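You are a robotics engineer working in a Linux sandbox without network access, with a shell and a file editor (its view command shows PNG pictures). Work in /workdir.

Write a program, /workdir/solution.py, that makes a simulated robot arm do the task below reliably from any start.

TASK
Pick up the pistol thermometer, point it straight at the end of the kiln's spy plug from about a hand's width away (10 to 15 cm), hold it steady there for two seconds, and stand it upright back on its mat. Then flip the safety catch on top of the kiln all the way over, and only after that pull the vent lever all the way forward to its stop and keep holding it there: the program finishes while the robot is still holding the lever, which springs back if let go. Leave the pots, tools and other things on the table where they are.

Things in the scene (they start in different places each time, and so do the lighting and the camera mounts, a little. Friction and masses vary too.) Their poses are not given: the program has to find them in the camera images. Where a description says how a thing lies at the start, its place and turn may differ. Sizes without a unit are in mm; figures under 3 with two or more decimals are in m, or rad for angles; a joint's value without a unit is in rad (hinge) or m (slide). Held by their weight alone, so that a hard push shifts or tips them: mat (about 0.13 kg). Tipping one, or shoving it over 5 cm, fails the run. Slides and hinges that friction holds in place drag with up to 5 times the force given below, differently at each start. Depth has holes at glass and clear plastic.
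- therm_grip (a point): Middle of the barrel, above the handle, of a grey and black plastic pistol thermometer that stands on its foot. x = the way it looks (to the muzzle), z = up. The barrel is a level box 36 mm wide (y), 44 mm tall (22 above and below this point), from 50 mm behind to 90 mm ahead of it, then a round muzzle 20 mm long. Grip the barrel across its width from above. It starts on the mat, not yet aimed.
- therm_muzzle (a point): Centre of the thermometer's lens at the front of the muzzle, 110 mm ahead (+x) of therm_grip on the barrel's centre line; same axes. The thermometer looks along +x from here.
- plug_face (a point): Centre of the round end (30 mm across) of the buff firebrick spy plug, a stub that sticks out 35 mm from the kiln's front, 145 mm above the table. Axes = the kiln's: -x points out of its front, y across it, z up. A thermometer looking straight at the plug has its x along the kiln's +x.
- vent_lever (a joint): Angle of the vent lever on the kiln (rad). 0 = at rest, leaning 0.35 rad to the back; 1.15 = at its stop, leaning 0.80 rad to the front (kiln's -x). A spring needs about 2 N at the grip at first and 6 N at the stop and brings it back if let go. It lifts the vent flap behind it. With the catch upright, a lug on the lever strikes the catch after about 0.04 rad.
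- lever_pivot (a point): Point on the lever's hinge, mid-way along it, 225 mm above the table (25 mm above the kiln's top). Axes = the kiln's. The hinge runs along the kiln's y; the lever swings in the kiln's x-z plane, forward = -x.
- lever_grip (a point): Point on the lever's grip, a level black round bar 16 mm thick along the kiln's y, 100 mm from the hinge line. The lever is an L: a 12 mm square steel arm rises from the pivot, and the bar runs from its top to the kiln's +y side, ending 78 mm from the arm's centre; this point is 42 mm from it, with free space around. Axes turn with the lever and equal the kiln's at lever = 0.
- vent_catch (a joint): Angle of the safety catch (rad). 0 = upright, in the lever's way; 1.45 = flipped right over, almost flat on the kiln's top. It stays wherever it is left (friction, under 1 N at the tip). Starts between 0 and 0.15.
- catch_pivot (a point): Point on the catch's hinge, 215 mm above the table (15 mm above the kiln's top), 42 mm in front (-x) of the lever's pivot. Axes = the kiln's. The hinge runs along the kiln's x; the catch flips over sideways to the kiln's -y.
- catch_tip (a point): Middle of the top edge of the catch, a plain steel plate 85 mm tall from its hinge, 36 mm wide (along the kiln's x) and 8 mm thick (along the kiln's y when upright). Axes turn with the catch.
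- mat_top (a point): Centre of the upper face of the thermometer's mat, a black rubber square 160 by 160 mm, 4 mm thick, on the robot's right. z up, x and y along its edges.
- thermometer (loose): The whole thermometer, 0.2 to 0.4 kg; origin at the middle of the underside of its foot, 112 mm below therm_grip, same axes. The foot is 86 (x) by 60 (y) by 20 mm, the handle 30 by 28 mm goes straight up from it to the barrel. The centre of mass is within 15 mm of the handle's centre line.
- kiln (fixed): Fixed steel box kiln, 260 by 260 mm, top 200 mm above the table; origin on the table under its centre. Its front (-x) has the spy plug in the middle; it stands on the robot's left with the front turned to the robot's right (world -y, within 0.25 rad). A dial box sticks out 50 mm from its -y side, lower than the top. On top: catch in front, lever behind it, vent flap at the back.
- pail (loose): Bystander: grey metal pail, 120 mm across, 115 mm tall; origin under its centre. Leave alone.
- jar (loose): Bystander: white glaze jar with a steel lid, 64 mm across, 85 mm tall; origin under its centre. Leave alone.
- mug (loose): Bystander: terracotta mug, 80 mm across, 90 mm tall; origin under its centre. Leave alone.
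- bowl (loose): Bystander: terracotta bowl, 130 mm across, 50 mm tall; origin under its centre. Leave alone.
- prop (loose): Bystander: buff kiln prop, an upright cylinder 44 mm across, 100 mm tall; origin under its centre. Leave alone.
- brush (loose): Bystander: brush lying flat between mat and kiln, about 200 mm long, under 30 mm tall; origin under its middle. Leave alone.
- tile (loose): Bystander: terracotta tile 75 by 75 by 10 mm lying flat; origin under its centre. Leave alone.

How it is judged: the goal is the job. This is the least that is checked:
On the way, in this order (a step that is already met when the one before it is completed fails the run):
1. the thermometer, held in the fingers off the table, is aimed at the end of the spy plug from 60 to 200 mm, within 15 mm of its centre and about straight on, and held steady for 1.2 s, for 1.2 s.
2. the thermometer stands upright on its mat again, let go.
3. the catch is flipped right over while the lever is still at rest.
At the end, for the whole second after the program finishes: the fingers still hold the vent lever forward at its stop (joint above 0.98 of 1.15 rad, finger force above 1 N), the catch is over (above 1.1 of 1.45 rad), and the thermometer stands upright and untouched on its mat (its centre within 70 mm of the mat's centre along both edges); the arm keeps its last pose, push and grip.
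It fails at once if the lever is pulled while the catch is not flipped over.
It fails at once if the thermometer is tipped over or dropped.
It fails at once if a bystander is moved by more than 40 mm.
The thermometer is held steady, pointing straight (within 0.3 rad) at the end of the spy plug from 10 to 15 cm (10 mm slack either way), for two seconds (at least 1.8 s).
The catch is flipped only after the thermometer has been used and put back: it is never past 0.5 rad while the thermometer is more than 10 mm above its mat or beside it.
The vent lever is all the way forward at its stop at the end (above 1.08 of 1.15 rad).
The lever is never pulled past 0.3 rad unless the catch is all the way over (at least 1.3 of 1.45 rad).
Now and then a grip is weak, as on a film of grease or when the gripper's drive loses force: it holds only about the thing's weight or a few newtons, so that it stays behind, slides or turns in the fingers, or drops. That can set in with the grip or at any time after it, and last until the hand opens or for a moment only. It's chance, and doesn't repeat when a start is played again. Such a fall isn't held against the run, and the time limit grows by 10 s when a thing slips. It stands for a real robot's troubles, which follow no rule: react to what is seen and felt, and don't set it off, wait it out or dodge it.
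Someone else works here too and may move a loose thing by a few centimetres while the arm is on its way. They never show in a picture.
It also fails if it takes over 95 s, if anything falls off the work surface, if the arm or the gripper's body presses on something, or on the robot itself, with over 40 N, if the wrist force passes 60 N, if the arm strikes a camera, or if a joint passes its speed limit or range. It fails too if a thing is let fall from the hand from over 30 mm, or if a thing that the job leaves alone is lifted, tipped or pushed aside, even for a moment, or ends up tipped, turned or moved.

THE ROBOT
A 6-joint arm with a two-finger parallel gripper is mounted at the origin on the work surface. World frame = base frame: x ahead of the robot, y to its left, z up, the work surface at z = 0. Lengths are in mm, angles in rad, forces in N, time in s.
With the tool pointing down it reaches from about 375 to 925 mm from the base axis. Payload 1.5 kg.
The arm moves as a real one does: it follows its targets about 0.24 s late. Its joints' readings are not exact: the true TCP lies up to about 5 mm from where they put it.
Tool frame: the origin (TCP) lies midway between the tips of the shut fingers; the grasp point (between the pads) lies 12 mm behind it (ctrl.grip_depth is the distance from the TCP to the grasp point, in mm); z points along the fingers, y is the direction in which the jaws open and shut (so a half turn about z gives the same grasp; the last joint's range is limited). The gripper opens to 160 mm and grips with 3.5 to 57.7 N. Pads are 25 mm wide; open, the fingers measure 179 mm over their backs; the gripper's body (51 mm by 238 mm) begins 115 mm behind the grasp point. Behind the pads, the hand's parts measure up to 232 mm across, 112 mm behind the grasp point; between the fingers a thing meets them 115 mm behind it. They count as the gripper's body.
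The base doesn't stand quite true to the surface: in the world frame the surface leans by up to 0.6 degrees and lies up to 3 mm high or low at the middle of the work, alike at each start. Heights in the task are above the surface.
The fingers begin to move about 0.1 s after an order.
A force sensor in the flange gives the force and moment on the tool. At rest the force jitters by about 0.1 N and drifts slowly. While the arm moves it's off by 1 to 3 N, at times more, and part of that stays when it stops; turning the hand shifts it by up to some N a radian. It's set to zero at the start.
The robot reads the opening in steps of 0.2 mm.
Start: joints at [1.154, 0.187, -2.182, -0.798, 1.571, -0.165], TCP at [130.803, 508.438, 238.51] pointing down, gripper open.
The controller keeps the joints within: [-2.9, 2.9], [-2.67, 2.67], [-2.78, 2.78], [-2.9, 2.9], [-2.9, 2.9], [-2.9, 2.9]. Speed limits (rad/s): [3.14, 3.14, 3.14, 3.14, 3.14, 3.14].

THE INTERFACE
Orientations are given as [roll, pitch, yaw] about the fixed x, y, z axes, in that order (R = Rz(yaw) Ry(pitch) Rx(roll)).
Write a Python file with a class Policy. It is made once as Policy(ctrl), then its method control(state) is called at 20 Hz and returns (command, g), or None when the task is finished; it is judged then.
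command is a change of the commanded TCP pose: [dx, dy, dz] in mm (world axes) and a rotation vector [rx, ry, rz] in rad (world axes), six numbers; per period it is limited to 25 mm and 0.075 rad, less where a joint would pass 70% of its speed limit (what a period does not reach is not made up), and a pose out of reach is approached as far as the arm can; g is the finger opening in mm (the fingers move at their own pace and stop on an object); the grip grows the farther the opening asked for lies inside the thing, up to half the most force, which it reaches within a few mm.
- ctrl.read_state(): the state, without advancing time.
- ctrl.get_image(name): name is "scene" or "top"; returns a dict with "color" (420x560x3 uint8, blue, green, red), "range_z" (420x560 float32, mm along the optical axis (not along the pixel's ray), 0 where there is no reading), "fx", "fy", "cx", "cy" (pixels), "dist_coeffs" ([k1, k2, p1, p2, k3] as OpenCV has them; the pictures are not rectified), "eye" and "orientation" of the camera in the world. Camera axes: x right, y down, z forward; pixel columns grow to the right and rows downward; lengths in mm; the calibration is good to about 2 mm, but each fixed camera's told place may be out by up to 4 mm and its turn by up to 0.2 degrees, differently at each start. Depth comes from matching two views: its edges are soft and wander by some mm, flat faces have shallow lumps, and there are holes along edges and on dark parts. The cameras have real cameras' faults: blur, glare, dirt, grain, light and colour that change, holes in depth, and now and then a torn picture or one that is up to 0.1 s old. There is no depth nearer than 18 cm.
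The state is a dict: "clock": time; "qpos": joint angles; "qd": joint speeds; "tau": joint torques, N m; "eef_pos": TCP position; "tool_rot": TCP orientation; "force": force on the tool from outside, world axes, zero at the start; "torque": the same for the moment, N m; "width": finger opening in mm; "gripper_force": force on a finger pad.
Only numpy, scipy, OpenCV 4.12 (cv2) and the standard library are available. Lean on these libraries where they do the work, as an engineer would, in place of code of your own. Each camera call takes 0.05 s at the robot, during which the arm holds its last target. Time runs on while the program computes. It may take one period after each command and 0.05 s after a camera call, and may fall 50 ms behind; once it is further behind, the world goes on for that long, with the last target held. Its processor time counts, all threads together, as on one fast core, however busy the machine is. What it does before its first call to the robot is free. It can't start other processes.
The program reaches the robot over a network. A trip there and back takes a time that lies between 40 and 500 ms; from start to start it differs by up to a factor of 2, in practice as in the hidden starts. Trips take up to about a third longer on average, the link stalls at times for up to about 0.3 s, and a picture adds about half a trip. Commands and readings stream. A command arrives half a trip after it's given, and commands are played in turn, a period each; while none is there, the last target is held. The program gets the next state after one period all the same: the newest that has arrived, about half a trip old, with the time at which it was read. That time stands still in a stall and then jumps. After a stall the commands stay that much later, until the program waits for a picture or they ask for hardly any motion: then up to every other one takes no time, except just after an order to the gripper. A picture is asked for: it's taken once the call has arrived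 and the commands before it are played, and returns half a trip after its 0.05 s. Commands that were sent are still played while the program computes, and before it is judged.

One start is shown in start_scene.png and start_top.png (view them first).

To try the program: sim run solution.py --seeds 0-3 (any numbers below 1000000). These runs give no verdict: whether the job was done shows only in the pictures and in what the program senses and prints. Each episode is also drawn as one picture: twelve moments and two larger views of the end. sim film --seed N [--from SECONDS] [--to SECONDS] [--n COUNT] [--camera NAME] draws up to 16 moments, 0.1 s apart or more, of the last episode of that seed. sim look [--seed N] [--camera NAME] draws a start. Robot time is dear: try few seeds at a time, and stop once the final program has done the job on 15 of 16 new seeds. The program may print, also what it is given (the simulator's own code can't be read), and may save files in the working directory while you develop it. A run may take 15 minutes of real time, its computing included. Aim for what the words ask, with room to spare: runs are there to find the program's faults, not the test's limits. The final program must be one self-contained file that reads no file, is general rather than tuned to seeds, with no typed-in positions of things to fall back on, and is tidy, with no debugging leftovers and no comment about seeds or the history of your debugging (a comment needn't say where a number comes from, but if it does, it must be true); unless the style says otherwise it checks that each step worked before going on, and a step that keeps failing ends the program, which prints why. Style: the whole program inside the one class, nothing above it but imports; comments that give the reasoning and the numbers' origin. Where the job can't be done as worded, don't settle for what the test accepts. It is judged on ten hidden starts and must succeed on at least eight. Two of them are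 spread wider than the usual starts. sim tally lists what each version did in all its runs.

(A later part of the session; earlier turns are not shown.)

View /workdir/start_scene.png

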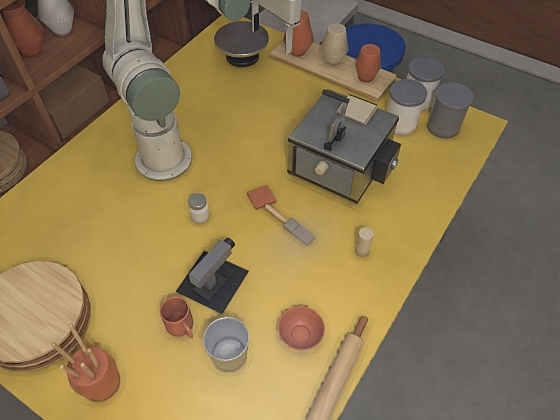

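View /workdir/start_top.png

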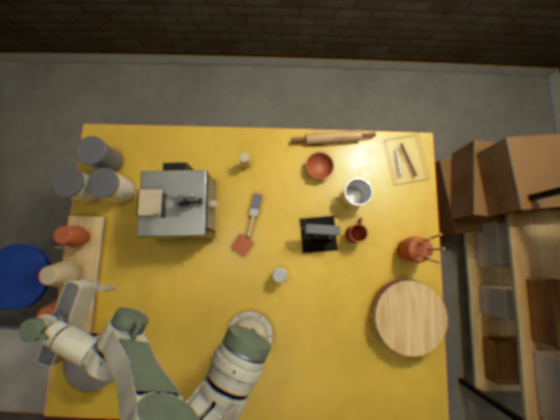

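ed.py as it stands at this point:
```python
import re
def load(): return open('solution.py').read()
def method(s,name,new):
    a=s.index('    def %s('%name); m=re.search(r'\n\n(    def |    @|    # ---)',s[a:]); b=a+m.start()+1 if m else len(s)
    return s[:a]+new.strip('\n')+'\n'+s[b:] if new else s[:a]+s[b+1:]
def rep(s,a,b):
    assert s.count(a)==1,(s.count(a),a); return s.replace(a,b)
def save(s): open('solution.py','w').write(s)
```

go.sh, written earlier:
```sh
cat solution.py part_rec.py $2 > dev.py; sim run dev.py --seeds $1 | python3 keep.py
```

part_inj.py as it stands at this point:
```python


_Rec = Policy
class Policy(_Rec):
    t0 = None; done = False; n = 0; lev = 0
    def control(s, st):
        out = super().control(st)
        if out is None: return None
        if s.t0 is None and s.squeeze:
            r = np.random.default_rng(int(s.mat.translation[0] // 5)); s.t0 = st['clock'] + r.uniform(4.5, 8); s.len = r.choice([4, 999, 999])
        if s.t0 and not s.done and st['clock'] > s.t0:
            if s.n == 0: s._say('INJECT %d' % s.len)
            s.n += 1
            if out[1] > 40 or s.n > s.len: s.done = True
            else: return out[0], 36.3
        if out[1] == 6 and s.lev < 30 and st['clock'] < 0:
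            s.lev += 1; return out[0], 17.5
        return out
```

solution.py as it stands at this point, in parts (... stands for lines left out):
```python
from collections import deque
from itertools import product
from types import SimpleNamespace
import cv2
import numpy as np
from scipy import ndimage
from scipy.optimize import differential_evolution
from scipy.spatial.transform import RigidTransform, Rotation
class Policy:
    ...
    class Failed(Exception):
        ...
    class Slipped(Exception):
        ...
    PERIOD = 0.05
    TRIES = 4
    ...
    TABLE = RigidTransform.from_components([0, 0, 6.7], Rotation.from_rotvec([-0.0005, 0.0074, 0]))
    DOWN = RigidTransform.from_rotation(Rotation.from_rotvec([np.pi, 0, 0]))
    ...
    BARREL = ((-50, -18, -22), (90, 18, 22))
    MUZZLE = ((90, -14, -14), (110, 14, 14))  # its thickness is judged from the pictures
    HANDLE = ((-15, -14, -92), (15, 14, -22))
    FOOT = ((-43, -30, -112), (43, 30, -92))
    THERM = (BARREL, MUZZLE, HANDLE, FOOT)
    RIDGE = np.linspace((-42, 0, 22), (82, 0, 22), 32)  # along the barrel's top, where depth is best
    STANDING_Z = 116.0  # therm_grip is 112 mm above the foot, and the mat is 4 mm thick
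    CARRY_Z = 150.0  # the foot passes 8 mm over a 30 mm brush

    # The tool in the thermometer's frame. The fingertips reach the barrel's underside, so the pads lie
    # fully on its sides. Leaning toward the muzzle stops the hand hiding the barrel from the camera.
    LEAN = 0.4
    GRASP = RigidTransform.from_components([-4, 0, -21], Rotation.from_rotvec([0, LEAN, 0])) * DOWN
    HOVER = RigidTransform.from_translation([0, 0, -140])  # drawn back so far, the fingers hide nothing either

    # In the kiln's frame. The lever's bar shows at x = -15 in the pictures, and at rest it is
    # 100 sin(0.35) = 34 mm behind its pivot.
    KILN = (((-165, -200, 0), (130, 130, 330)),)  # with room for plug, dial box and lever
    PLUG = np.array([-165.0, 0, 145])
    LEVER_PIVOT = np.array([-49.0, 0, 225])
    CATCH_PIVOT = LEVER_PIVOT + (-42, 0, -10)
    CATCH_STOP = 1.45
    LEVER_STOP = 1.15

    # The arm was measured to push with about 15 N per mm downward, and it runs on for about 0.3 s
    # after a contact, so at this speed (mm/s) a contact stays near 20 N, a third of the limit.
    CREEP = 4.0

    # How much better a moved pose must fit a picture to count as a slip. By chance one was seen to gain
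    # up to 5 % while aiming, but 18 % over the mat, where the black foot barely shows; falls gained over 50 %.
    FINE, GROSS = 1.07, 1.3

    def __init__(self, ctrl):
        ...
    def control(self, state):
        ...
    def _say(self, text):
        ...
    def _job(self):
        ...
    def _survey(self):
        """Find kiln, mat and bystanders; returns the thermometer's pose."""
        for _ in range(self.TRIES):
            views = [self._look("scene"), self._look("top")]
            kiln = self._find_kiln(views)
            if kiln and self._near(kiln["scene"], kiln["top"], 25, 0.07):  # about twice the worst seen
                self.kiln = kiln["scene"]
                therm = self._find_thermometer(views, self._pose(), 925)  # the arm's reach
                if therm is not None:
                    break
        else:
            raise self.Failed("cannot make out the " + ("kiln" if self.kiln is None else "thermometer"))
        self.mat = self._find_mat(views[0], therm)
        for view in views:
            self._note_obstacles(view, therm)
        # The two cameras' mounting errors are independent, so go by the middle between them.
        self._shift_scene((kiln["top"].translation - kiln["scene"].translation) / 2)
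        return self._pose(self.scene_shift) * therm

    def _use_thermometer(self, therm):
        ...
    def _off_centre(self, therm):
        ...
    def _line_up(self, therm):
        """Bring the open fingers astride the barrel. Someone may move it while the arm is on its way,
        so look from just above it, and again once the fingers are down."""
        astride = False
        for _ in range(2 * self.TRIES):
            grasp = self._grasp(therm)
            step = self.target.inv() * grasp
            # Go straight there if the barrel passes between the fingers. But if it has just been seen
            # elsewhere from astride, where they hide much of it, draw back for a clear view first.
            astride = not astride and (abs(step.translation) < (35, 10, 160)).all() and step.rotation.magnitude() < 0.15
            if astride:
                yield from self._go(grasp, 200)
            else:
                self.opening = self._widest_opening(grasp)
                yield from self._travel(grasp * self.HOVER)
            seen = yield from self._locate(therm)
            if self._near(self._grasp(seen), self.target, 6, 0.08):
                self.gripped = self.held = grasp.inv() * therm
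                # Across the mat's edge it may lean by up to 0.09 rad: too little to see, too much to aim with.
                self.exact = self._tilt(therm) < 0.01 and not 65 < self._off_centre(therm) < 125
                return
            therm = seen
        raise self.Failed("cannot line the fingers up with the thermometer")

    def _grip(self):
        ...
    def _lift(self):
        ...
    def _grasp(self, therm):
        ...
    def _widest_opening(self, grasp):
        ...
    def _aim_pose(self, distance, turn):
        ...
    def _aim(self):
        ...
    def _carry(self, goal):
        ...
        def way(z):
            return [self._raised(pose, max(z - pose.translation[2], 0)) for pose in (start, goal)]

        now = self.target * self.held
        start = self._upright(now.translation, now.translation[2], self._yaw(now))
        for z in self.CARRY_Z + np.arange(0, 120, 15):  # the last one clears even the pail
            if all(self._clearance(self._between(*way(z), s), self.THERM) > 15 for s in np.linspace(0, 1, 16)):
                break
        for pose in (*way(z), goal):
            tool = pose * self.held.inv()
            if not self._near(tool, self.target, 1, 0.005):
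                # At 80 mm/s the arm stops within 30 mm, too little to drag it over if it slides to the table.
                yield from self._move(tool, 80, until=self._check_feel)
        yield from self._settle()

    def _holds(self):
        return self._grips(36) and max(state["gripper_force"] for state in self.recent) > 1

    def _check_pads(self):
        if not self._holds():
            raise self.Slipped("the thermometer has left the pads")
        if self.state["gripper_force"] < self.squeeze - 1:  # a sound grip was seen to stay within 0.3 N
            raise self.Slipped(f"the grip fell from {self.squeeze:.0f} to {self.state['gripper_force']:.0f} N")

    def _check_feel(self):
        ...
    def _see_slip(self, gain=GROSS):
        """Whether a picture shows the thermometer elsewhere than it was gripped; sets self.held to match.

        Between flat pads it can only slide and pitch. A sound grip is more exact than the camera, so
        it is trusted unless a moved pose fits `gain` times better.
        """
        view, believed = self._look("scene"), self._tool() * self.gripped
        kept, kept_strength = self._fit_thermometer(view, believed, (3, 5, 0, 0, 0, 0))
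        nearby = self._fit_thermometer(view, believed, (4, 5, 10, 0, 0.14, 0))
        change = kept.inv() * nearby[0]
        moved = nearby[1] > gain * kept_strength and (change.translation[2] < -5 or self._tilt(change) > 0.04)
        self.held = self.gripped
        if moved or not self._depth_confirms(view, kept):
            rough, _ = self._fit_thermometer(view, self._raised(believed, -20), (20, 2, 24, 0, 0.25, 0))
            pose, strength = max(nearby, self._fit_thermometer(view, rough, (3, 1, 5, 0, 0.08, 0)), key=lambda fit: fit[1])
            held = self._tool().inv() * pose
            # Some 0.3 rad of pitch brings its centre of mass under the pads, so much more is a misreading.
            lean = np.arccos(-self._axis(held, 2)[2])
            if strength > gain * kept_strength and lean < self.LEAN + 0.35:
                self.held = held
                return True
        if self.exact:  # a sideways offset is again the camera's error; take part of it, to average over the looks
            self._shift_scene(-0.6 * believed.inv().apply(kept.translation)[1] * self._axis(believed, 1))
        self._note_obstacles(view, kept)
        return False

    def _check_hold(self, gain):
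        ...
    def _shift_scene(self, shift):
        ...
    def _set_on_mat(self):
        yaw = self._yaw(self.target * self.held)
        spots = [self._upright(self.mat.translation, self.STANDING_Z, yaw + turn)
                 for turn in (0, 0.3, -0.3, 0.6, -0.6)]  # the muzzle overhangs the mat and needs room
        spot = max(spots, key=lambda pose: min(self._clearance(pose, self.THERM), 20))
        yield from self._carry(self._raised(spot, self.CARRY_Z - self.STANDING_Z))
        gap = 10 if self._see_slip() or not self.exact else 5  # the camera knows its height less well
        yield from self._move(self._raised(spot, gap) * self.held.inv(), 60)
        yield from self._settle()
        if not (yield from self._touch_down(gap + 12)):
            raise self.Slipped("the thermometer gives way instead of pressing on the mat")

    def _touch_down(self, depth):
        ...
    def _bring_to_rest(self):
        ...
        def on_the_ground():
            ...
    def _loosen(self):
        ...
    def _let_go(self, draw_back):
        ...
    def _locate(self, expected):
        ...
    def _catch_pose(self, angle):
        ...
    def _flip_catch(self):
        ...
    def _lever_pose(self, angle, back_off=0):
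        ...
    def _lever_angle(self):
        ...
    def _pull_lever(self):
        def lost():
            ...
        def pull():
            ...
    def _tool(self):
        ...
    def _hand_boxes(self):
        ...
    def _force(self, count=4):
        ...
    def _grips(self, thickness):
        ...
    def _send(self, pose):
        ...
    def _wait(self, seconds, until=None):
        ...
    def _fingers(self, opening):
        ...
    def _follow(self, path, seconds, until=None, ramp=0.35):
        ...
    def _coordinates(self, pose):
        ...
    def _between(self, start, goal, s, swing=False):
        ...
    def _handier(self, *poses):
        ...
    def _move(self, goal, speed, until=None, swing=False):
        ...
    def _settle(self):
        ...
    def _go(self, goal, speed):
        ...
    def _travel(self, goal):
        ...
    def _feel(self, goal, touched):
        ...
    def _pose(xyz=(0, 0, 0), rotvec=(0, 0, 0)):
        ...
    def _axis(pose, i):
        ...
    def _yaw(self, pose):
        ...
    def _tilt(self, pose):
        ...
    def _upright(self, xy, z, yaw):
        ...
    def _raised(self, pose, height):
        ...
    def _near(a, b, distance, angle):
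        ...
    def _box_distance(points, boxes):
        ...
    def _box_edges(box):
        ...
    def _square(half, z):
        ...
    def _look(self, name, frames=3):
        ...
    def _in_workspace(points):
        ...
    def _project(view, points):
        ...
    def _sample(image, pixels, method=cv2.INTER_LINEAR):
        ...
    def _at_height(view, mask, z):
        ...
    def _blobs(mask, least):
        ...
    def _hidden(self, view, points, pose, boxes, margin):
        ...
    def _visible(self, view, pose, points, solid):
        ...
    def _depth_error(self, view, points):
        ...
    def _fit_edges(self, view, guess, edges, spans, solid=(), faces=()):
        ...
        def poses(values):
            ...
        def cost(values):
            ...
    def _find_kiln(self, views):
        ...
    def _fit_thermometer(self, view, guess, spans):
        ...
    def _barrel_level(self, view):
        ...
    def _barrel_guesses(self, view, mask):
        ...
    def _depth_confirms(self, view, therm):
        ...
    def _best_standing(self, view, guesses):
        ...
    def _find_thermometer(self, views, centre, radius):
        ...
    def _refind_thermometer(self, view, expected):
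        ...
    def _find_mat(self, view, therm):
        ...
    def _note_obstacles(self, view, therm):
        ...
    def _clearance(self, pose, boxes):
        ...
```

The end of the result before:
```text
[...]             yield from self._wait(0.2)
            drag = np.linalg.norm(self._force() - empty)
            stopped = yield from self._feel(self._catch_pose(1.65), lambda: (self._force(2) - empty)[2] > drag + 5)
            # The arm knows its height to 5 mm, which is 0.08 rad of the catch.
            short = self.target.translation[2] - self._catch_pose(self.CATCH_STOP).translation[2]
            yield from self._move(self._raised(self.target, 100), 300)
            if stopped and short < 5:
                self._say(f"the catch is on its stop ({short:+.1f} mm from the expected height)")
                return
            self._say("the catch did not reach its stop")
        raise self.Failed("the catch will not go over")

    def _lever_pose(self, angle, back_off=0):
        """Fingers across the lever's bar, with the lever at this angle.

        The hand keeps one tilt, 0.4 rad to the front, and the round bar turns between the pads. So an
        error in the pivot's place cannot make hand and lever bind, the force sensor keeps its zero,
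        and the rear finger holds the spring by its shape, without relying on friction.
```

```bash
cd /workdir; python3 - <<'E'
from ed import *
s=load()
s=method(s,'_holds','''
    def _holds(self):
        """The jaws are ordered narrower than the barrel, so its width means that it is still between them."""
        return self._grips(36)
''')
s=rep(s,"not self.exact else 5  # the camera knows its height less well","not self.exact else 6  # after a slip its height is less well known")
s=rep(s,"* self.held.inv(), 60)","* self.held.inv(), 60, until=self._check_feel)")
s=rep(s,"stays near 20 N, a third","stays under 20 N, a third")
s=rep(s,"  # about twice the worst seen","  # they were seen to differ by 11 mm")
s=rep(s,"Leaning toward the muzzle stops the hand hiding the barrel from the camera.","Leaning toward the muzzle, the hand hides less of it from the camera.")
s=rep(s,"# drawn back so far, the fingers hide nothing either","# the fingers drawn back out of the view")
s=rep(s,"stops within 30 mm, too little to drag it over if it slides to the table.","stops in some 30 mm, too little to drag it over if it slides down.")
s=rep(s,'''            pose, strength = max(nearby, self._fit_thermometer(view, rough, (3, 1, 5, 0, 0.08, 0)), key=lambda fit: fit[1])
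''','''            farther = self._fit_thermometer(view, rough, (3, 1, 5, 0, 0.08, 0))
            pose, strength = max(nearby, farther, key=lambda fit: fit[1])
''')
s=rep(s,'''            astride = not astride and (abs(step.translation) < (35, 10, 160)).all() and step.rotation.magnitude() < 0.15
''','''            passes = (abs(step.translation) < (35, 10, 160)).all() and step.rotation.magnitude() < 0.15
            astride = passes and not astride
''')
save(s)
E
sed -i 's/r.choice(\[4, 999, 999\])/999/' part_inj.py
bash go.sh 1,3,5,28 part_inj.py | grep -v -e drawn -e 'hold False'; sed -n '420,$p' solution.py
```

```text
seed 1: ran (83.97 s, 2.69 s of it while the program computed)
  peaks (forces smoothed over 0.04 s; joint_speed as a share of its limit): {'wrist_N': 14.79, 'joint_speed': 0.44}
  printed:
      8.2 s:   refind [ 0.  -0.1  0. ] -0.003
     10.5 s:   refind [-0.  -0.1  0. ] -0.010
     17.8 s: INJECT 999
     18.4 s: slip: the grip fell from 29 to 0 N
     18.8 s:   hold True kept [-3.  -1.1] free [  6.5   3.7 -23.3] pitch -0.073 gain 1.738 shift [-3.3  2.4] g 0.2
     20.4 s:   hold True kept [-3.  0.] free [  5.8   2.9 -21.5] pitch -0.078 gain 1.769 shift [-3.3  2.4] g 2.6
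     35.0 s:   refind [-6.8 -2.5  4.2] -0.002
     36.8 s:   refind [ 0. -0.  0.] -0.000
     47.8 s: held on the plug for 2 s from 125 mm
     58.7 s:   refind [-0.1 -0.7  0. ] 0.014
     58.7 s: the thermometer stands on its mat
     68.8 s: the catch is on its stop (+0.5 mm from the expected height)
     81.6 s: holding the lever on its stop (1.17 rad by the arm, 13 N)
seed 3: ran (69.08 s, 2.4 s of it while the program computed)
  peaks (forces smoothed over 0.04 s; joint_speed as a share of its limit): {'wrist_N': 15.58, 'joint_speed': 0.42}
  printed:
      8.2 s:   refind [-0.2 -0.5  0. ] -0.001
     10.6 s:   refind [-0.4  0.6  0. ] -0.003
     12.0 s: slip: the grip fell from 25 to 19 N
     14.7 s:   refind [-1.  -0.4  3.1] 0.008
     15.9 s:   refind [-0.1 -0.1  0. ] -0.001
     19.6 s: INJECT 999
     19.8 s: slip: the grip fell from 29 to 0 N
     20.2 s:   hold True kept [1.8 0.3] free [ -2.7   1.3 -45.6] pitch -0.034 gain 1.849 shift [0.3 0.9] g 0.3
     22.7 s:   refind [-0.6 -1.   4.9] 0.029
     24.4 s:   refind [-0.1 -0.1  0. ] 0.000
     34.4 s: held on the plug for 2 s from 125 mm
     44.1 s:   refind [ 0.2 -0.7 -0.1] 0.018
     44.1 s: the thermometer stands on its mat
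     54.1 s: the catch is on its stop (+0.4 mm from the expected height)
     66.7 s: holding the lever on its stop (1.14 rad by the arm, 13 N)
seed 5: ran (81.32 s, 2.86 s of it while the program computed)
  peaks (forces smoothed over 0.04 s; joint_speed as a share of its limit): {'wrist_N': 14.01, 'joint_speed': 0.4}
  printed:
      8.2 s:   refind [-0.7  0.3  0. ] -0.001
     10.4 s:   refind [ 1.7 -1.1  0. ] -0.012
     18.4 s: INJECT 999
     18.6 s: slip: the grip fell from 29 to 23 N
     19.9 s:   hold True kept [ 1.5 -5. ] free [ -1.9   5.9 -18.7] pitch 0.009 gain 2.319 shift [3.2 0.8] g 0.8
     21.7 s:   hold True kept [-3. -5.] free [  1.4   7.1 -18.2] pitch -0.020 gain 1.747 shift [3.2 0.8] g 1.8
     34.6 s:   refind [ 1.8 -6.2  1. ] 0.014
     36.0 s:   refind [-0.2 -0.1  0. ] -0.011
     46.2 s: held on the plug for 2 s from 125 mm
     56.8 s:   refind [ 0.3 -0.2 -0. ] 0.006
     56.8 s: the thermometer stands on its mat
     66.9 s: the catch is on its stop (+0.5 mm from the expected height)
     79.3 s: holding the lever on its stop (1.13 rad by the arm, 12 N)
seed 28: ran (86.69 s, 2.56 s of it while the program computed)
  peaks (forces smoothed over 0.04 s; joint_speed as a share of its limit): {'wrist_N': 13.47, 'joint_speed': 0.39}
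  printed:
      7.8 s:   refind [-0.3 -0.2  0. ] -0.002
     10.1 s:   refind [0.4 0.2 0. ] 0.002
     17.9 s: INJECT 999
     18.5 s: slip: the grip fell from 29 to 1 N
     18.8 s:   hold True kept [-3.  -4.9] free [ -4.3   7.7 -15.5] pitch -0.030 gain 2.139 shift [ 1.2 -2.6] g 0.6
     38.1 s:   refind [-1.1  1.   3.1] -0.019
     39.2 s:   refind [0.1 0.6 0. ] 0.007
     49.6 s: held on the plug for 2 s from 125 mm
     59.9 s:   refind [-0.4 -0.4 -0.1] 0.009
     59.9 s: the thermometer stands on its mat
     70.2 s: the catch is on its stop (+0.5 mm from the expected height)
     84.4 s: holding the lever on its stop (1.20 rad by the arm, 12 N)
4 run

        The hand keeps one tilt, 0.4 rad to the front, and the round bar turns between the pads. So an
        error in the pivot's place cannot make hand and lever bind, the force sensor keeps its zero,
        and the rear finger holds the spring by its shape, without relying on friction.
        """
        grip = self.LEVER_PIVOT + Rotation.from_rotvec((0, 0.35 - angle, 0)).apply((0, 44, 100))
        tool = self._pose((0, 0, back_off - self.ctrl.grip_depth - 3), (0, 0, -np.pi / 2)) * self.DOWN
        return self.kiln * self._pose(grip, (0, -0.4, 0)) * tool

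    def _lever_angle(self):
        """The lever's angle that puts its bar midway between the pads."""
        x, _, z = self.kiln.inv().apply(self._tool().translation) - self.LEVER_PIVOT
        return 0.75 - np.arcsin(np.clip((x * np.cos(0.4) + z * np.sin(0.4)) / 100, -1, 1))

    def _pull_lever(self):
        def lost():
            return not self._grips(16)

        def pull():
            return (self._force(2) - empty) @ backward

        backward = self.kiln.rotation.apply((np.cos(0.8), 0, np.sin(0.8)))  # the bar's way back from the stop
        for _ in range(self.TRIES):
            self.opening = 60
            yield from self._travel(self._lever_pose(0, 60))
            # Close 4 mm forward: an error then draws the lever against its spring, not against its rest.
            yield from self._go(self._lever_pose(0.04), 120)
            empty = self._force()
            # Half a mm of play lets the bar turn; squeezed, its friction was measured to add 25 N.
            yield from self._fingers(16.5)
            yield from self._follow(lambda s: self._lever_pose(0.04 + 1.04 * s), 2.2, lost)
            yield from self._wait(0.3)
            spring = pull()
            # Creep from 7 mm short of the stop to at most 23 mm past it; the loaded arm trails by some mm.
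            stopped = spring > 2 and (yield from self._follow(
                lambda s: self._lever_pose(1.08 + 0.3 * s), 30 / self.CREEP, lambda: lost() or pull() > spring + 4, 0))
            if stopped and not lost():
                # Squeeze, and trim the push to 5 N more than the spring's. Only the stop can resist that.
                self.opening = 6
                for _ in range(30):
                    trim = np.clip(0.01 * (pull() - spring - 5), -0.15, 0.15)  # mm a period
                    yield from self._send(self._pose(trim * backward) * self.target)
                angle = self._lever_angle()
                firm = not lost() and self.state["gripper_force"] > 10
                if firm and pull() > spring + 2.5 and angle > self.LEVER_STOP - 0.12:
                    self._say(f"holding the lever on its stop ({angle:.2f} rad by the arm, {pull():.0f} N)")
                    return
            self._say("the lever is not held on its stop; easing it back to grip again")
            angle, self.opening = self._lever_angle(), 16.5
            yield from self._move(self._lever_pose(angle - 0.02), 40)
            yield from self._follow(lambda s: self._lever_pose((1 - s) * (angle - 0.02) + 0.04 * s), 1.5)
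            yield from self._fingers(60)
            yield from self._move(self._lever_pose(0, 60), 150)
        raise self.Failed("cannot hold the lever on its stop")

    # ------------------------------------------------------------------ moving and feeling

    def _tool(self):
        turn = Rotation.from_euler("xyz", self.state["tool_rot"])
        return self.TABLE.inv() * self._pose(self.state["eef_pos"], turn.as_rotvec())

    def _hand_boxes(self):
        """The two fingers and the gripper's body in the tool's frame, as far as they hide things."""
        half = self.state["width"] / 2
        return (((-15, half - 2, -127), (15, half + 12, 2)), ((-15, -half - 12, -127), (15, 2 - half, 2)),
                ((-26, -119, -220), (26, 119, -117)))

    def _force(self, count=4):
        """The wrist force. Its zero shifts as the hand turns, so only differences mean anything."""
        return np.mean([state["force"] for state in self.recent][-count:], axis=0)

    def _grips(self, thickness):
        return abs(self.state["width"] - thickness) < 3

    def _send(self, pose):
        old, new = self.TABLE * self.target, self.TABLE * pose
        self.target = pose
        yield np.r_[new.translation - old.translation, (new.rotation * old.rotation.inv()).as_rotvec()], self.opening

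    def _wait(self, seconds, until=None):
        for _ in range(round(seconds / self.PERIOD)):
            if until and until():
                return
            yield np.zeros(6), self.opening

    def _fingers(self, opening):
        """Order an opening and wait until the fingers are there, or pressing on something."""
        closing = opening < self.state["width"]
        self.opening = opening
        yield from self._wait(2, lambda: all(
            abs(state["width"] - opening) < 2 or
            (closing and state["gripper_force"] > 1 and abs(state["width"] - self.state["width"]) < 0.5)
            for state in self.recent))

    def _follow(self, path, seconds, until=None, ramp=0.35):
        """Command path(s) for s from 0 to 1, at a rate of 1 / seconds between ramps of this length.
        Returns whether `until` cut it short."""
        ramp_steps, steps = int(ramp / self.PERIOD) + 1, int(seconds / self.PERIOD) + 1
        rate = np.convolve(np.ones(steps), np.ones(ramp_steps))
        before = self._force()
        for s in np.cumsum(rate) / rate.sum():
            if until and until():
                return True
            # No planned contact comes near this, nor does the shift of the sensor's zero in a turn.
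            if np.linalg.norm(self._force(2) - before) > 35:
                yield from self._send(self._tool())
                raise self.Failed("the hand ran into something")
            yield from self._send(path(s))
        return False

    def _coordinates(self, pose):
        """Radius, bearing, height, and the roll, pitch and yaw away from pointing straight down.

        The yaw is counted from the bearing, so it nearly equals minus the last joint's angle, and a
        move that is even in these coordinates never takes that joint round through its limit.
        """
        x, y, z = pose.translation
        bearing = np.arctan2(y, x)
        turn = Rotation.from_rotvec((0, 0, -bearing)) * (pose * self.DOWN).rotation
        return np.r_[np.hypot(x, y), bearing, z, turn.as_euler("xyz")]

    def _between(self, start, goal, s, swing=False):
        """The pose a share s of the way: in a straight line, or swinging about the robot's base."""
        radius, bearing, z, *angles = (1 - s) * self._coordinates(start) + s * self._coordinates(goal)
        around = Rotation.from_rotvec((0, 0, bearing))
        place = around.apply((radius, 0, z)) if swing else (1 - s) * start.translation + s * goal.translation
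        return RigidTransform.from_components(place, around * Rotation.from_euler("xyz", angles)) * self.DOWN

    def _handier(self, *poses):
        """The first tool pose or its half-turned twin: whichever keeps the last joint nearer its middle
        in all the poses. The wrist sits beside the arm's plane, which moves that middle by about 0.2 rad."""
        twins = (self._pose(), self._pose(rotvec=(0, 0, np.pi)))
        return poses[0] * min(twins, key=lambda twin: max(abs(self._coordinates(p * twin)[5] + 0.2) for p in poses))

    def _move(self, goal, speed, until=None, swing=False):
        """Move at this speed, turning at up to 1.25 rad/s, under the 1.5 that the controller allows."""
        start = self.target
        if self._near(start, goal, 0.1, 0.001):
            return False
        _, bearing, _, roll, pitch, yaw = self._coordinates(goal) - self._coordinates(start)
        turn = max(np.linalg.norm((roll, pitch, yaw + bearing)), abs(yaw), abs(bearing))
        seconds = max(np.linalg.norm(goal.translation - start.translation) / speed, turn / 1.25)
        return (yield from self._follow(lambda s: self._between(start, goal, s, swing), seconds, until))

    def _settle(self):
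        yield from self._wait(0.3)
        yield from self._wait(1.0, lambda: self._near(self._tool(), self.target, 0.8, 0.004))

    def _go(self, goal, speed):
        """Move through free air and come to rest; make up for whatever the controller left out."""
        for _ in range(self.TRIES):
            yield from self._move(goal, speed)
            yield from self._settle()
            if self._near(self._tool(), goal, 2, 0.008):
                return
            yield from self._wait(0.3)
            self.target = self._tool()
        raise self.Failed("the arm does not reach its target")

    def _travel(self, goal):
        """Take the empty hand to the goal; if that is far, by way of 385 mm, 50 mm over the lever's top."""
        far = np.linalg.norm((goal.translation - self.target.translation)[:2]) > 80
        height = max(385 * far, goal.translation[2], self.target.translation[2])
        for pose in (self.target, goal):
            over = self._raised(pose, height - pose.translation[2])
            yield from self._move(over, 400, swing=True)
        yield from self._go(goal, 300)

    def _feel(self, goal, touched):
        """Creep toward the goal until touched(), then take the push off; returns whether it touched."""
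        start = self.target
        seconds = np.linalg.norm(goal.translation - start.translation) / self.CREEP
        felt = yield from self._follow(lambda s: self._between(start, goal, s), seconds, touched, ramp=0)
        yield from self._send(self._raised(self.target, self._tool().translation[2] - self.target.translation[2]))
        return felt

    # ------------------------------------------------------------------ geometry

    @staticmethod
    def _pose(xyz=(0, 0, 0), rotvec=(0, 0, 0)):
        return RigidTransform.from_components(np.array(xyz, float), Rotation.from_rotvec(np.array(rotvec, float)))

    @staticmethod
    def _axis(pose, i):
        return pose.as_matrix()[:3, i]

    def _yaw(self, pose):
        x, y, _ = self._axis(pose, 0)
        return np.arctan2(y, x)

    def _tilt(self, pose):
        return np.arccos(min(self._axis(pose, 2)[2], 1))

    def _upright(self, xy, z, yaw):
        return self._pose((xy[0], xy[1], z), (0, 0, yaw))

    def _raised(self, pose, height):
        return self._pose((0, 0, height)) * pose

    @staticmethod
    def _near(a, b, distance, angle):
        step = a.inv() * b
        return np.linalg.norm(step.translation) < distance and step.rotation.magnitude() < angle

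    @staticmethod
    def _box_distance(points, boxes):
        """Signed distance from each point to the nearest of the (low corner, high corner) boxes."""
        low, high = np.array(boxes, float).transpose(1, 0, 2)
        out = np.maximum(low - points[..., None, :], points[..., None, :] - high)
        return (np.linalg.norm(np.maximum(out, 0), axis=-1) + np.minimum(out.max(-1), 0)).min(-1)

    @staticmethod
    def _box_edges(box):
        corners = np.array(list(product(*zip(*box))), float)
        return [(a, b) for i, a in enumerate(corners) for b in corners[:i] if np.count_nonzero(a - b) == 1]

    @staticmethod
    def _square(half, z):
        corners = [(-half, -half, z), (half, -half, z), (half, half, z), (-half, half, z)]
< truncated lines 286-294 >
...])
        rows, cols = shot["range_z"].shape
        maps = cv2.initUndistortRectifyMap(matrix, np.asarray(shot["dist_coeffs"], float), None, matrix,
                                           (cols, rows), cv2.CV_32FC1)
        color = np.sort([s["color"] for s in shots], axis=0)[frames // 2]
        color = cv2.GaussianBlur(cv2.remap(color.astype(np.float32), *maps, cv2.INTER_LINEAR), (0, 0), 0.7)
        depths = np.sort([s["range_z"] for s in shots], axis=0)  # holes (0) sort to the front
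        middle = frames - 1 - np.count_nonzero(depths, axis=0) // 2
        depth = cv2.remap(np.take_along_axis(depths, middle[None], 0)[0], *maps, cv2.INTER_NEAREST)
        depth[depth <= 0] = np.nan

        pose = self.TABLE.inv() * self._pose(shot["eye"], Rotation.from_euler("xyz", shot["orientation"]).as_rotvec())
        eye, turn = pose.translation + (self.scene_shift if name == "scene" else 0), pose.rotation.as_matrix()
        v, u = np.mgrid[:rows, :cols]
        pixels = np.dstack([u, v, np.ones_like(u)]).astype(float)
        rays = pixels @ (turn @ np.linalg.inv(matrix)).T

        # The depth's scale is out by up to 1 % (15 mm), so rescale it until the bare table lies at z = 0.
        points = (eye + rays * depth[..., None])[::4, ::4]
        bare = self._in_workspace(points) & (abs(points[..., 2]) < 40)
        where, scale = pixels[::4, ::4][bare], eye[2] / (eye[2] - points[bare][:, 2])
        keep = np.ones(len(scale), bool)
        for _ in range(4):
            gain = np.linalg.lstsq(where[keep], scale[keep], rcond=None)[0]
            error = scale - where @ gain
            keep = abs(error) < 2.5 * error[keep].std()
        depth = (depth * (pixels @ gain)).astype(np.float32)
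        return SimpleNamespace(
            name=name, eye=eye, rays=rays, color=color, depth=depth, points=eye + rays * depth[..., None],
            projection=matrix @ turn.T, nearest=cv2.erode(np.nan_to_num(depth, nan=1e4), np.ones((5, 5))),
            slopes=[cv2.Sobel(color, -1, *order, scale=1 / 8) for order in ((1, 0), (0, 1))])

    @staticmethod
    def _in_workspace(points):
        """Ahead of the robot and within its reach (375 to 925 mm), with a margin for a thing's size."""
        radius = np.hypot(points[..., 0], points[..., 1])
        return (points[..., 0] > 200) & (radius > 280) & (radius < 1000)

    @staticmethod
    def _project(view, points):
        """Pixel and depth of each point."""
        image = (points - view.eye) @ view.projection.T
        return image[..., :2] / image[..., 2:], image[..., 2]

    @staticmethod
    def _sample(image, pixels, method=cv2.INTER_LINEAR):
        grid = pixels.reshape(-1, pixels.shape[-2], 2).astype(np.float32)
        values = cv2.remap(image, grid, None, method, borderMode=cv2.BORDER_REPLICATE)
        return values.reshape(pixels.shape[:-1] + image.shape[2:])

    @staticmethod
    def _at_height(view, mask, z):
        """Where the masked pixels' rays meet a known height: far more exact than their depth."""
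        rays = view.rays[mask]
        return (view.eye + rays * ((z - view.eye[2]) / rays[:, 2:]))[:, :2]

    @staticmethod
    def _blobs(mask, least):
        labels, _ = ndimage.label(ndimage.binary_closing(mask))
        return [labels == i for i, size in enumerate(np.bincount(labels.ravel())) if i and size >= least]

    def _hidden(self, view, points, pose, boxes, margin):
        """Which points lie, for this camera, behind the boxes (grown by the margin) placed at the pose."""
        start = pose.inv().apply(points)
        ray = (pose.inv().apply(view.eye) - start)[:, None] + 1e-9
        low, high = np.array(boxes, float).transpose(1, 0, 2)
        a, b = (low - margin - start[:, None]) / ray, (high + margin - start[:, None]) / ray
        return (np.maximum(a, b).min(-1) > np.maximum(np.minimum(a, b).max(-1), 0)).any(-1)

    def _visible(self, view, pose, points, solid):
        """Which of a model's points are hidden neither by the arm, nor the hand, nor the model itself."""
        points = pose.apply(points)
        pixels, depth = self._project(view, points)
        seen = self._sample(view.nearest, pixels, cv2.INTER_NEAREST) > depth - 170  # more than the model is tall
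        seen &= ~self._hidden(view, points, self._tool(), self._hand_boxes(), 3)
        return seen & ~self._hidden(view, points, pose, solid, -0.5) if solid else seen

    def _depth_error(self, view, points):
        """Measured less expected depth, beyond the -6 to +11 mm that soft depth was seen to give on the barrel."""
        pixels, depth = self._project(view, points)
        error = self._sample(view.depth, pixels) - depth
        return error - np.clip(error, -6, 11)

    def _fit_edges(self, view, guess, edges, spans, solid=(), faces=()):
        """Lay a wire model on the picture's colour edges; returns the pose and the edges' strength.

        spans bounds the search about the guess (x, y, z, rx, ry, rz in the model's axes, 0 = fixed).
        Only the slope across each line counts, whatever its sign, so the lighting hardly matters;
        the square root keeps a few glaring edges from outvoting the rest. `solid` are the model's own
        boxes, which hide some of its edges. `faces` are points on its surface: depth that disagrees
        with them takes up to half the strength away, which rules out false fits in a hazy picture.
        """
        points, along = [], []
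        for a, b in np.array(edges, float):
            length = np.linalg.norm(b - a)
            count = max(1, round(length / 4))  # about one sample a pixel
            points += list(a + np.outer((np.arange(count) + 0.5) / count, b - a))
            along += [(b - a) / length] * count
        points, along = np.array(points), np.array(along)
        pixels, _ = self._project(view, guess.apply(points))
        seen = self._visible(view, guess, points, solid)
        if len(faces):
            faces = faces[self._visible(view, guess, faces, solid)]
        if seen.sum() < 20:
            return guess, 0.0
        line = (self._project(view, guess.apply(points + along))[0] - pixels)[seen]
        line /= np.linalg.norm(line, axis=1, keepdims=True)
        points = points[seen]
        free = np.flatnonzero(spans)

        def poses(values):
            step = np.zeros((values.shape[1], 6))
            step[:, free] = values.T
            return guess * self._pose(step[:, :3], step[:, 3:])

        def cost(values):
            matrices = poses(values).as_matrix()
            turns, shifts = matrices[:, :3, :3].transpose(0, 2, 1), matrices[:, None, :3, 3]
            spots, _ = self._project(view, points @ turns + shifts)
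            du, dv = (self._sample(slope, spots) for slope in view.slopes)
            strength = np.sqrt(np.linalg.norm(du * line[:, 1:] - dv * line[:, :1], axis=-1)).mean(-1)
            if len(faces):
                error = self._depth_error(view, faces @ turns + shifts)
                # A hole, or something well in front, says little either way.
                strength *= 1 - 0.5 * np.where(error > -35, np.minimum(abs(error) / 20, 1), 0.3).mean(-1)
            return -strength

        best = differential_evolution(cost, [(-spans[i], spans[i]) for i in free], x0=np.zeros(len(free)),
                                      strategy="randtobest1bin", popsize=20, maxiter=40, tol=0.002, rng=0,
                                      polish=False, vectorized=True, updating="deferred")
        return poses(best.x[:, None])[0], -best.fun

    def _find_kiln(self, views):
        """The kiln's pose as each camera has it: the 260 mm square at z = 200, refined on its edges."""
        guesses = []
        for view in views:
            height = view.points[..., 2]
            for blob in self._blobs(ndimage.binary_opening(self._in_workspace(view.points) & (abs(height - 205) < 17)), 500):
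                centre, size, angle = cv2.minAreaRect(self._at_height(view, blob, 200).astype(np.float32))
                yaw = (np.radians(angle) + np.pi / 4) % (np.pi / 2) + np.pi / 4  # its front faces world -y
                guesses.append((abs(np.array(size) - 260).max(), self._upright(centre, 0, yaw)))
        misfit, guess = min(guesses, key=lambda g: g[0], default=(np.inf, None))
        if misfit > 45:
            return None
        # The lid's rim, the plug's end and the outline of the lever's bar.
        ring = [self.PLUG + (0, 15 * np.cos(a), 15 * np.sin(a)) for a in np.linspace(0, 2 * np.pi, 25)]
        bar = self.LEVER_PIVOT + (100 * np.sin(0.35), 0, 100 * np.cos(0.35))
        found = {}
        for view in views:
            side = np.cross(guess.inv().apply(view.eye) - bar, (0, 1, 0))
            side *= 8 / np.linalg.norm(side)
            edges = self._square(130, 200) + list(zip(ring, ring[1:]))
            edges += [(bar + s, bar + s + (0, 78, 0)) for s in (side, -side)]
            found[view.name] = self._fit_edges(view, guess, edges, (20, 20, 0, 0, 0, 0.08))[0]
        return found

    def _fit_thermometer(self, view, guess, spans):
        edges = [edge for box in (self.BARREL, self.HANDLE, self.FOOT) for edge in self._box_edges(box)]
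        ring = [(110, 16 * np.cos(a), 16 * np.sin(a)) for a in np.linspace(0, 2 * np.pi, 25)]
        return self._fit_edges(view, guess, edges + list(zip(ring, ring[1:])), spans, self.THERM, self.RIDGE)

    def _barrel_level(self, view):
        """Pixels at the height of the standing barrel's top, which is 23 mm over the tallest bystander."""
        height = view.points[..., 2] - (self.STANDING_Z + 22)
        taller = ndimage.binary_dilation(height > 30, iterations=3)  # their flanks pass through that height
        mask = self._in_workspace(view.points) & (height > -16) & (height < 22) & ~taller
        if mask.any():
            mask[mask] = self.kiln.inv().apply(view.points[mask])[:, 0] < self.PLUG[0] - 20  # before the kiln
        return mask

    def _barrel_guesses(self, view, mask):
        """Both ways round, the poses that these pixels suggest, if they have a barrel's shape."""
        spots = self._at_height(view, mask, self.STANDING_Z + 22)
        if len(spots) < 40:
            return []
        spread, axes = np.linalg.eigh(np.cov(spots.T))
        width, length = np.sqrt(12 * abs(spread))  # sides of the rectangle with that spread
        if not (70 < length < 200 and 12 < width < 55):
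            return []
        return [self._upright(spots.mean(0) - 20 * ahead, self.STANDING_Z, np.arctan2(ahead[1], ahead[0]))
                for ahead in (axes[:, 1], -axes[:, 1])]  # the barrel's middle is 20 mm ahead of the grip

    def _depth_confirms(self, view, therm):
        error = self._depth_error(view, therm.apply(self.RIDGE))
        error = error[(error > -35) & self._visible(view, therm, self.RIDGE, ())]
        return len(error) >= 4 and np.mean(abs(error) < 12) > 0.7

    def _best_standing(self, view, guesses):
        """Fit each guess; of the fits whose barrel the depth confirms, return the sharpest, or None."""
        fits = []
        for guess in guesses:
            pose, _ = self._fit_thermometer(view, guess, (30, 14, 0, 0, 0, 0.15))
            off_mat = self.mat is not None and self._off_centre(pose) > 80
            pose, strength = self._fit_thermometer(view, self._raised(pose, -4 * off_mat), (6, 6, 0, 0, 0, 0.04))
            if off_mat:  # after a fall it may stand aslant on the brush or the tile
                aslant, _ = self._fit_thermometer(view, self._raised(pose, 10), (15, 15, 12, 0.25, 0.25, 0.1))
                aslant, better = self._fit_thermometer(view, aslant, (4, 4, 4, 0.06, 0.06, 0.04))
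                if better > 1.08 * strength:
                    pose, strength = aslant, better
            if self._depth_confirms(view, pose):
                fits.append((pose, strength))
        return max(fits, key=lambda fit: fit[1])[0] if fits else None

    def _find_thermometer(self, views, centre, radius):
        """Search views that are clear of the arm, within a radius of a pose. The first view is the slanting
        one: it shows handle and foot, which tell the back from the front."""
        guesses = [guess for view in views for blob in self._blobs(self._barrel_level(view), 60)
                   for guess in self._barrel_guesses(view, blob)]
        return self._best_standing(views[0], [guess for guess in guesses if self._near(guess, centre, radius, np.inf)])

    def _refind_thermometer(self, view, expected):
        """Search within 55 mm and 0.45 rad of the expected pose, with the open hand close by."""
        # Wipe the hand out of the picture, or its long straight edges attract the search.
        for box in self._hand_boxes():
            corners, _ = self._project(view, self._tool().apply(list(product(*zip(*box)))))
            for slope in view.slopes:
                cv2.fillConvexPoly(slope, cv2.convexHull(corners.round().astype(np.int32)), 0)
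        expected = self._upright(expected.translation, self.STANDING_Z, self._yaw(expected))
        unmoved = self._best_standing(view, [expected])
        if unmoved is not None and self._near(unmoved, expected, 6, 0.05):
            return unmoved
        fits = [self._fit_thermometer(view, expected * self._pose((0, side, 0)), (55, 22, 0, 0, 0, 0.45))
                for side in (-33, 0, 33)]
        return self._best_standing(view, [expected, max(fits, key=lambda fit: fit[1])[0]])

    def _find_mat(self, view, therm):
        """The mat's pose: the 160 mm square that the thermometer stands on."""
        guess = self._upright(therm.translation, 0, 0)
        yaws = np.arange(6) * np.pi / 12  # a square repeats each quarter turn
        fits = [self._fit_edges(view, guess * self._pose(rotvec=(0, 0, yaw)), self._square(80, 4),
                                (55, 55, 0, 0, 0, 0.15)) for yaw in yaws]
        return max(fits, key=lambda f: f[1])[0]

    def _note_obstacles(self, view, therm):
        """Add what stands higher than the brush (30 mm), other than thermometer, kiln and arm."""
        height = view.points[..., 2]
        mask = self._in_workspace(view.points) & (height > 30) & ~ndimage.binary_dilation(height > 128, iterations=7)
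        points = view.points[ndimage.binary_opening(mask, np.ones((2, 2)))][::2]
        for pose, boxes in ((therm, self.THERM), (self.kiln, self.KILN), (self._tool(), self._hand_boxes())):
            if len(points):
                points = points[~self._hidden(view, points, pose, boxes, 22)]
        # Soft depth shows thin rims too low, so count each point a quarter higher as well.
        self.obstacles = np.vstack([self.obstacles, points, points * (1, 1, 1.25)])

    def _clearance(self, pose, boxes):
        nearby = self.obstacles[np.linalg.norm(self.obstacles - pose.translation, axis=1) < 170]
        return self._box_distance(pose.inv().apply(nearby), boxes).min() if len(nearby) else np.inf
```

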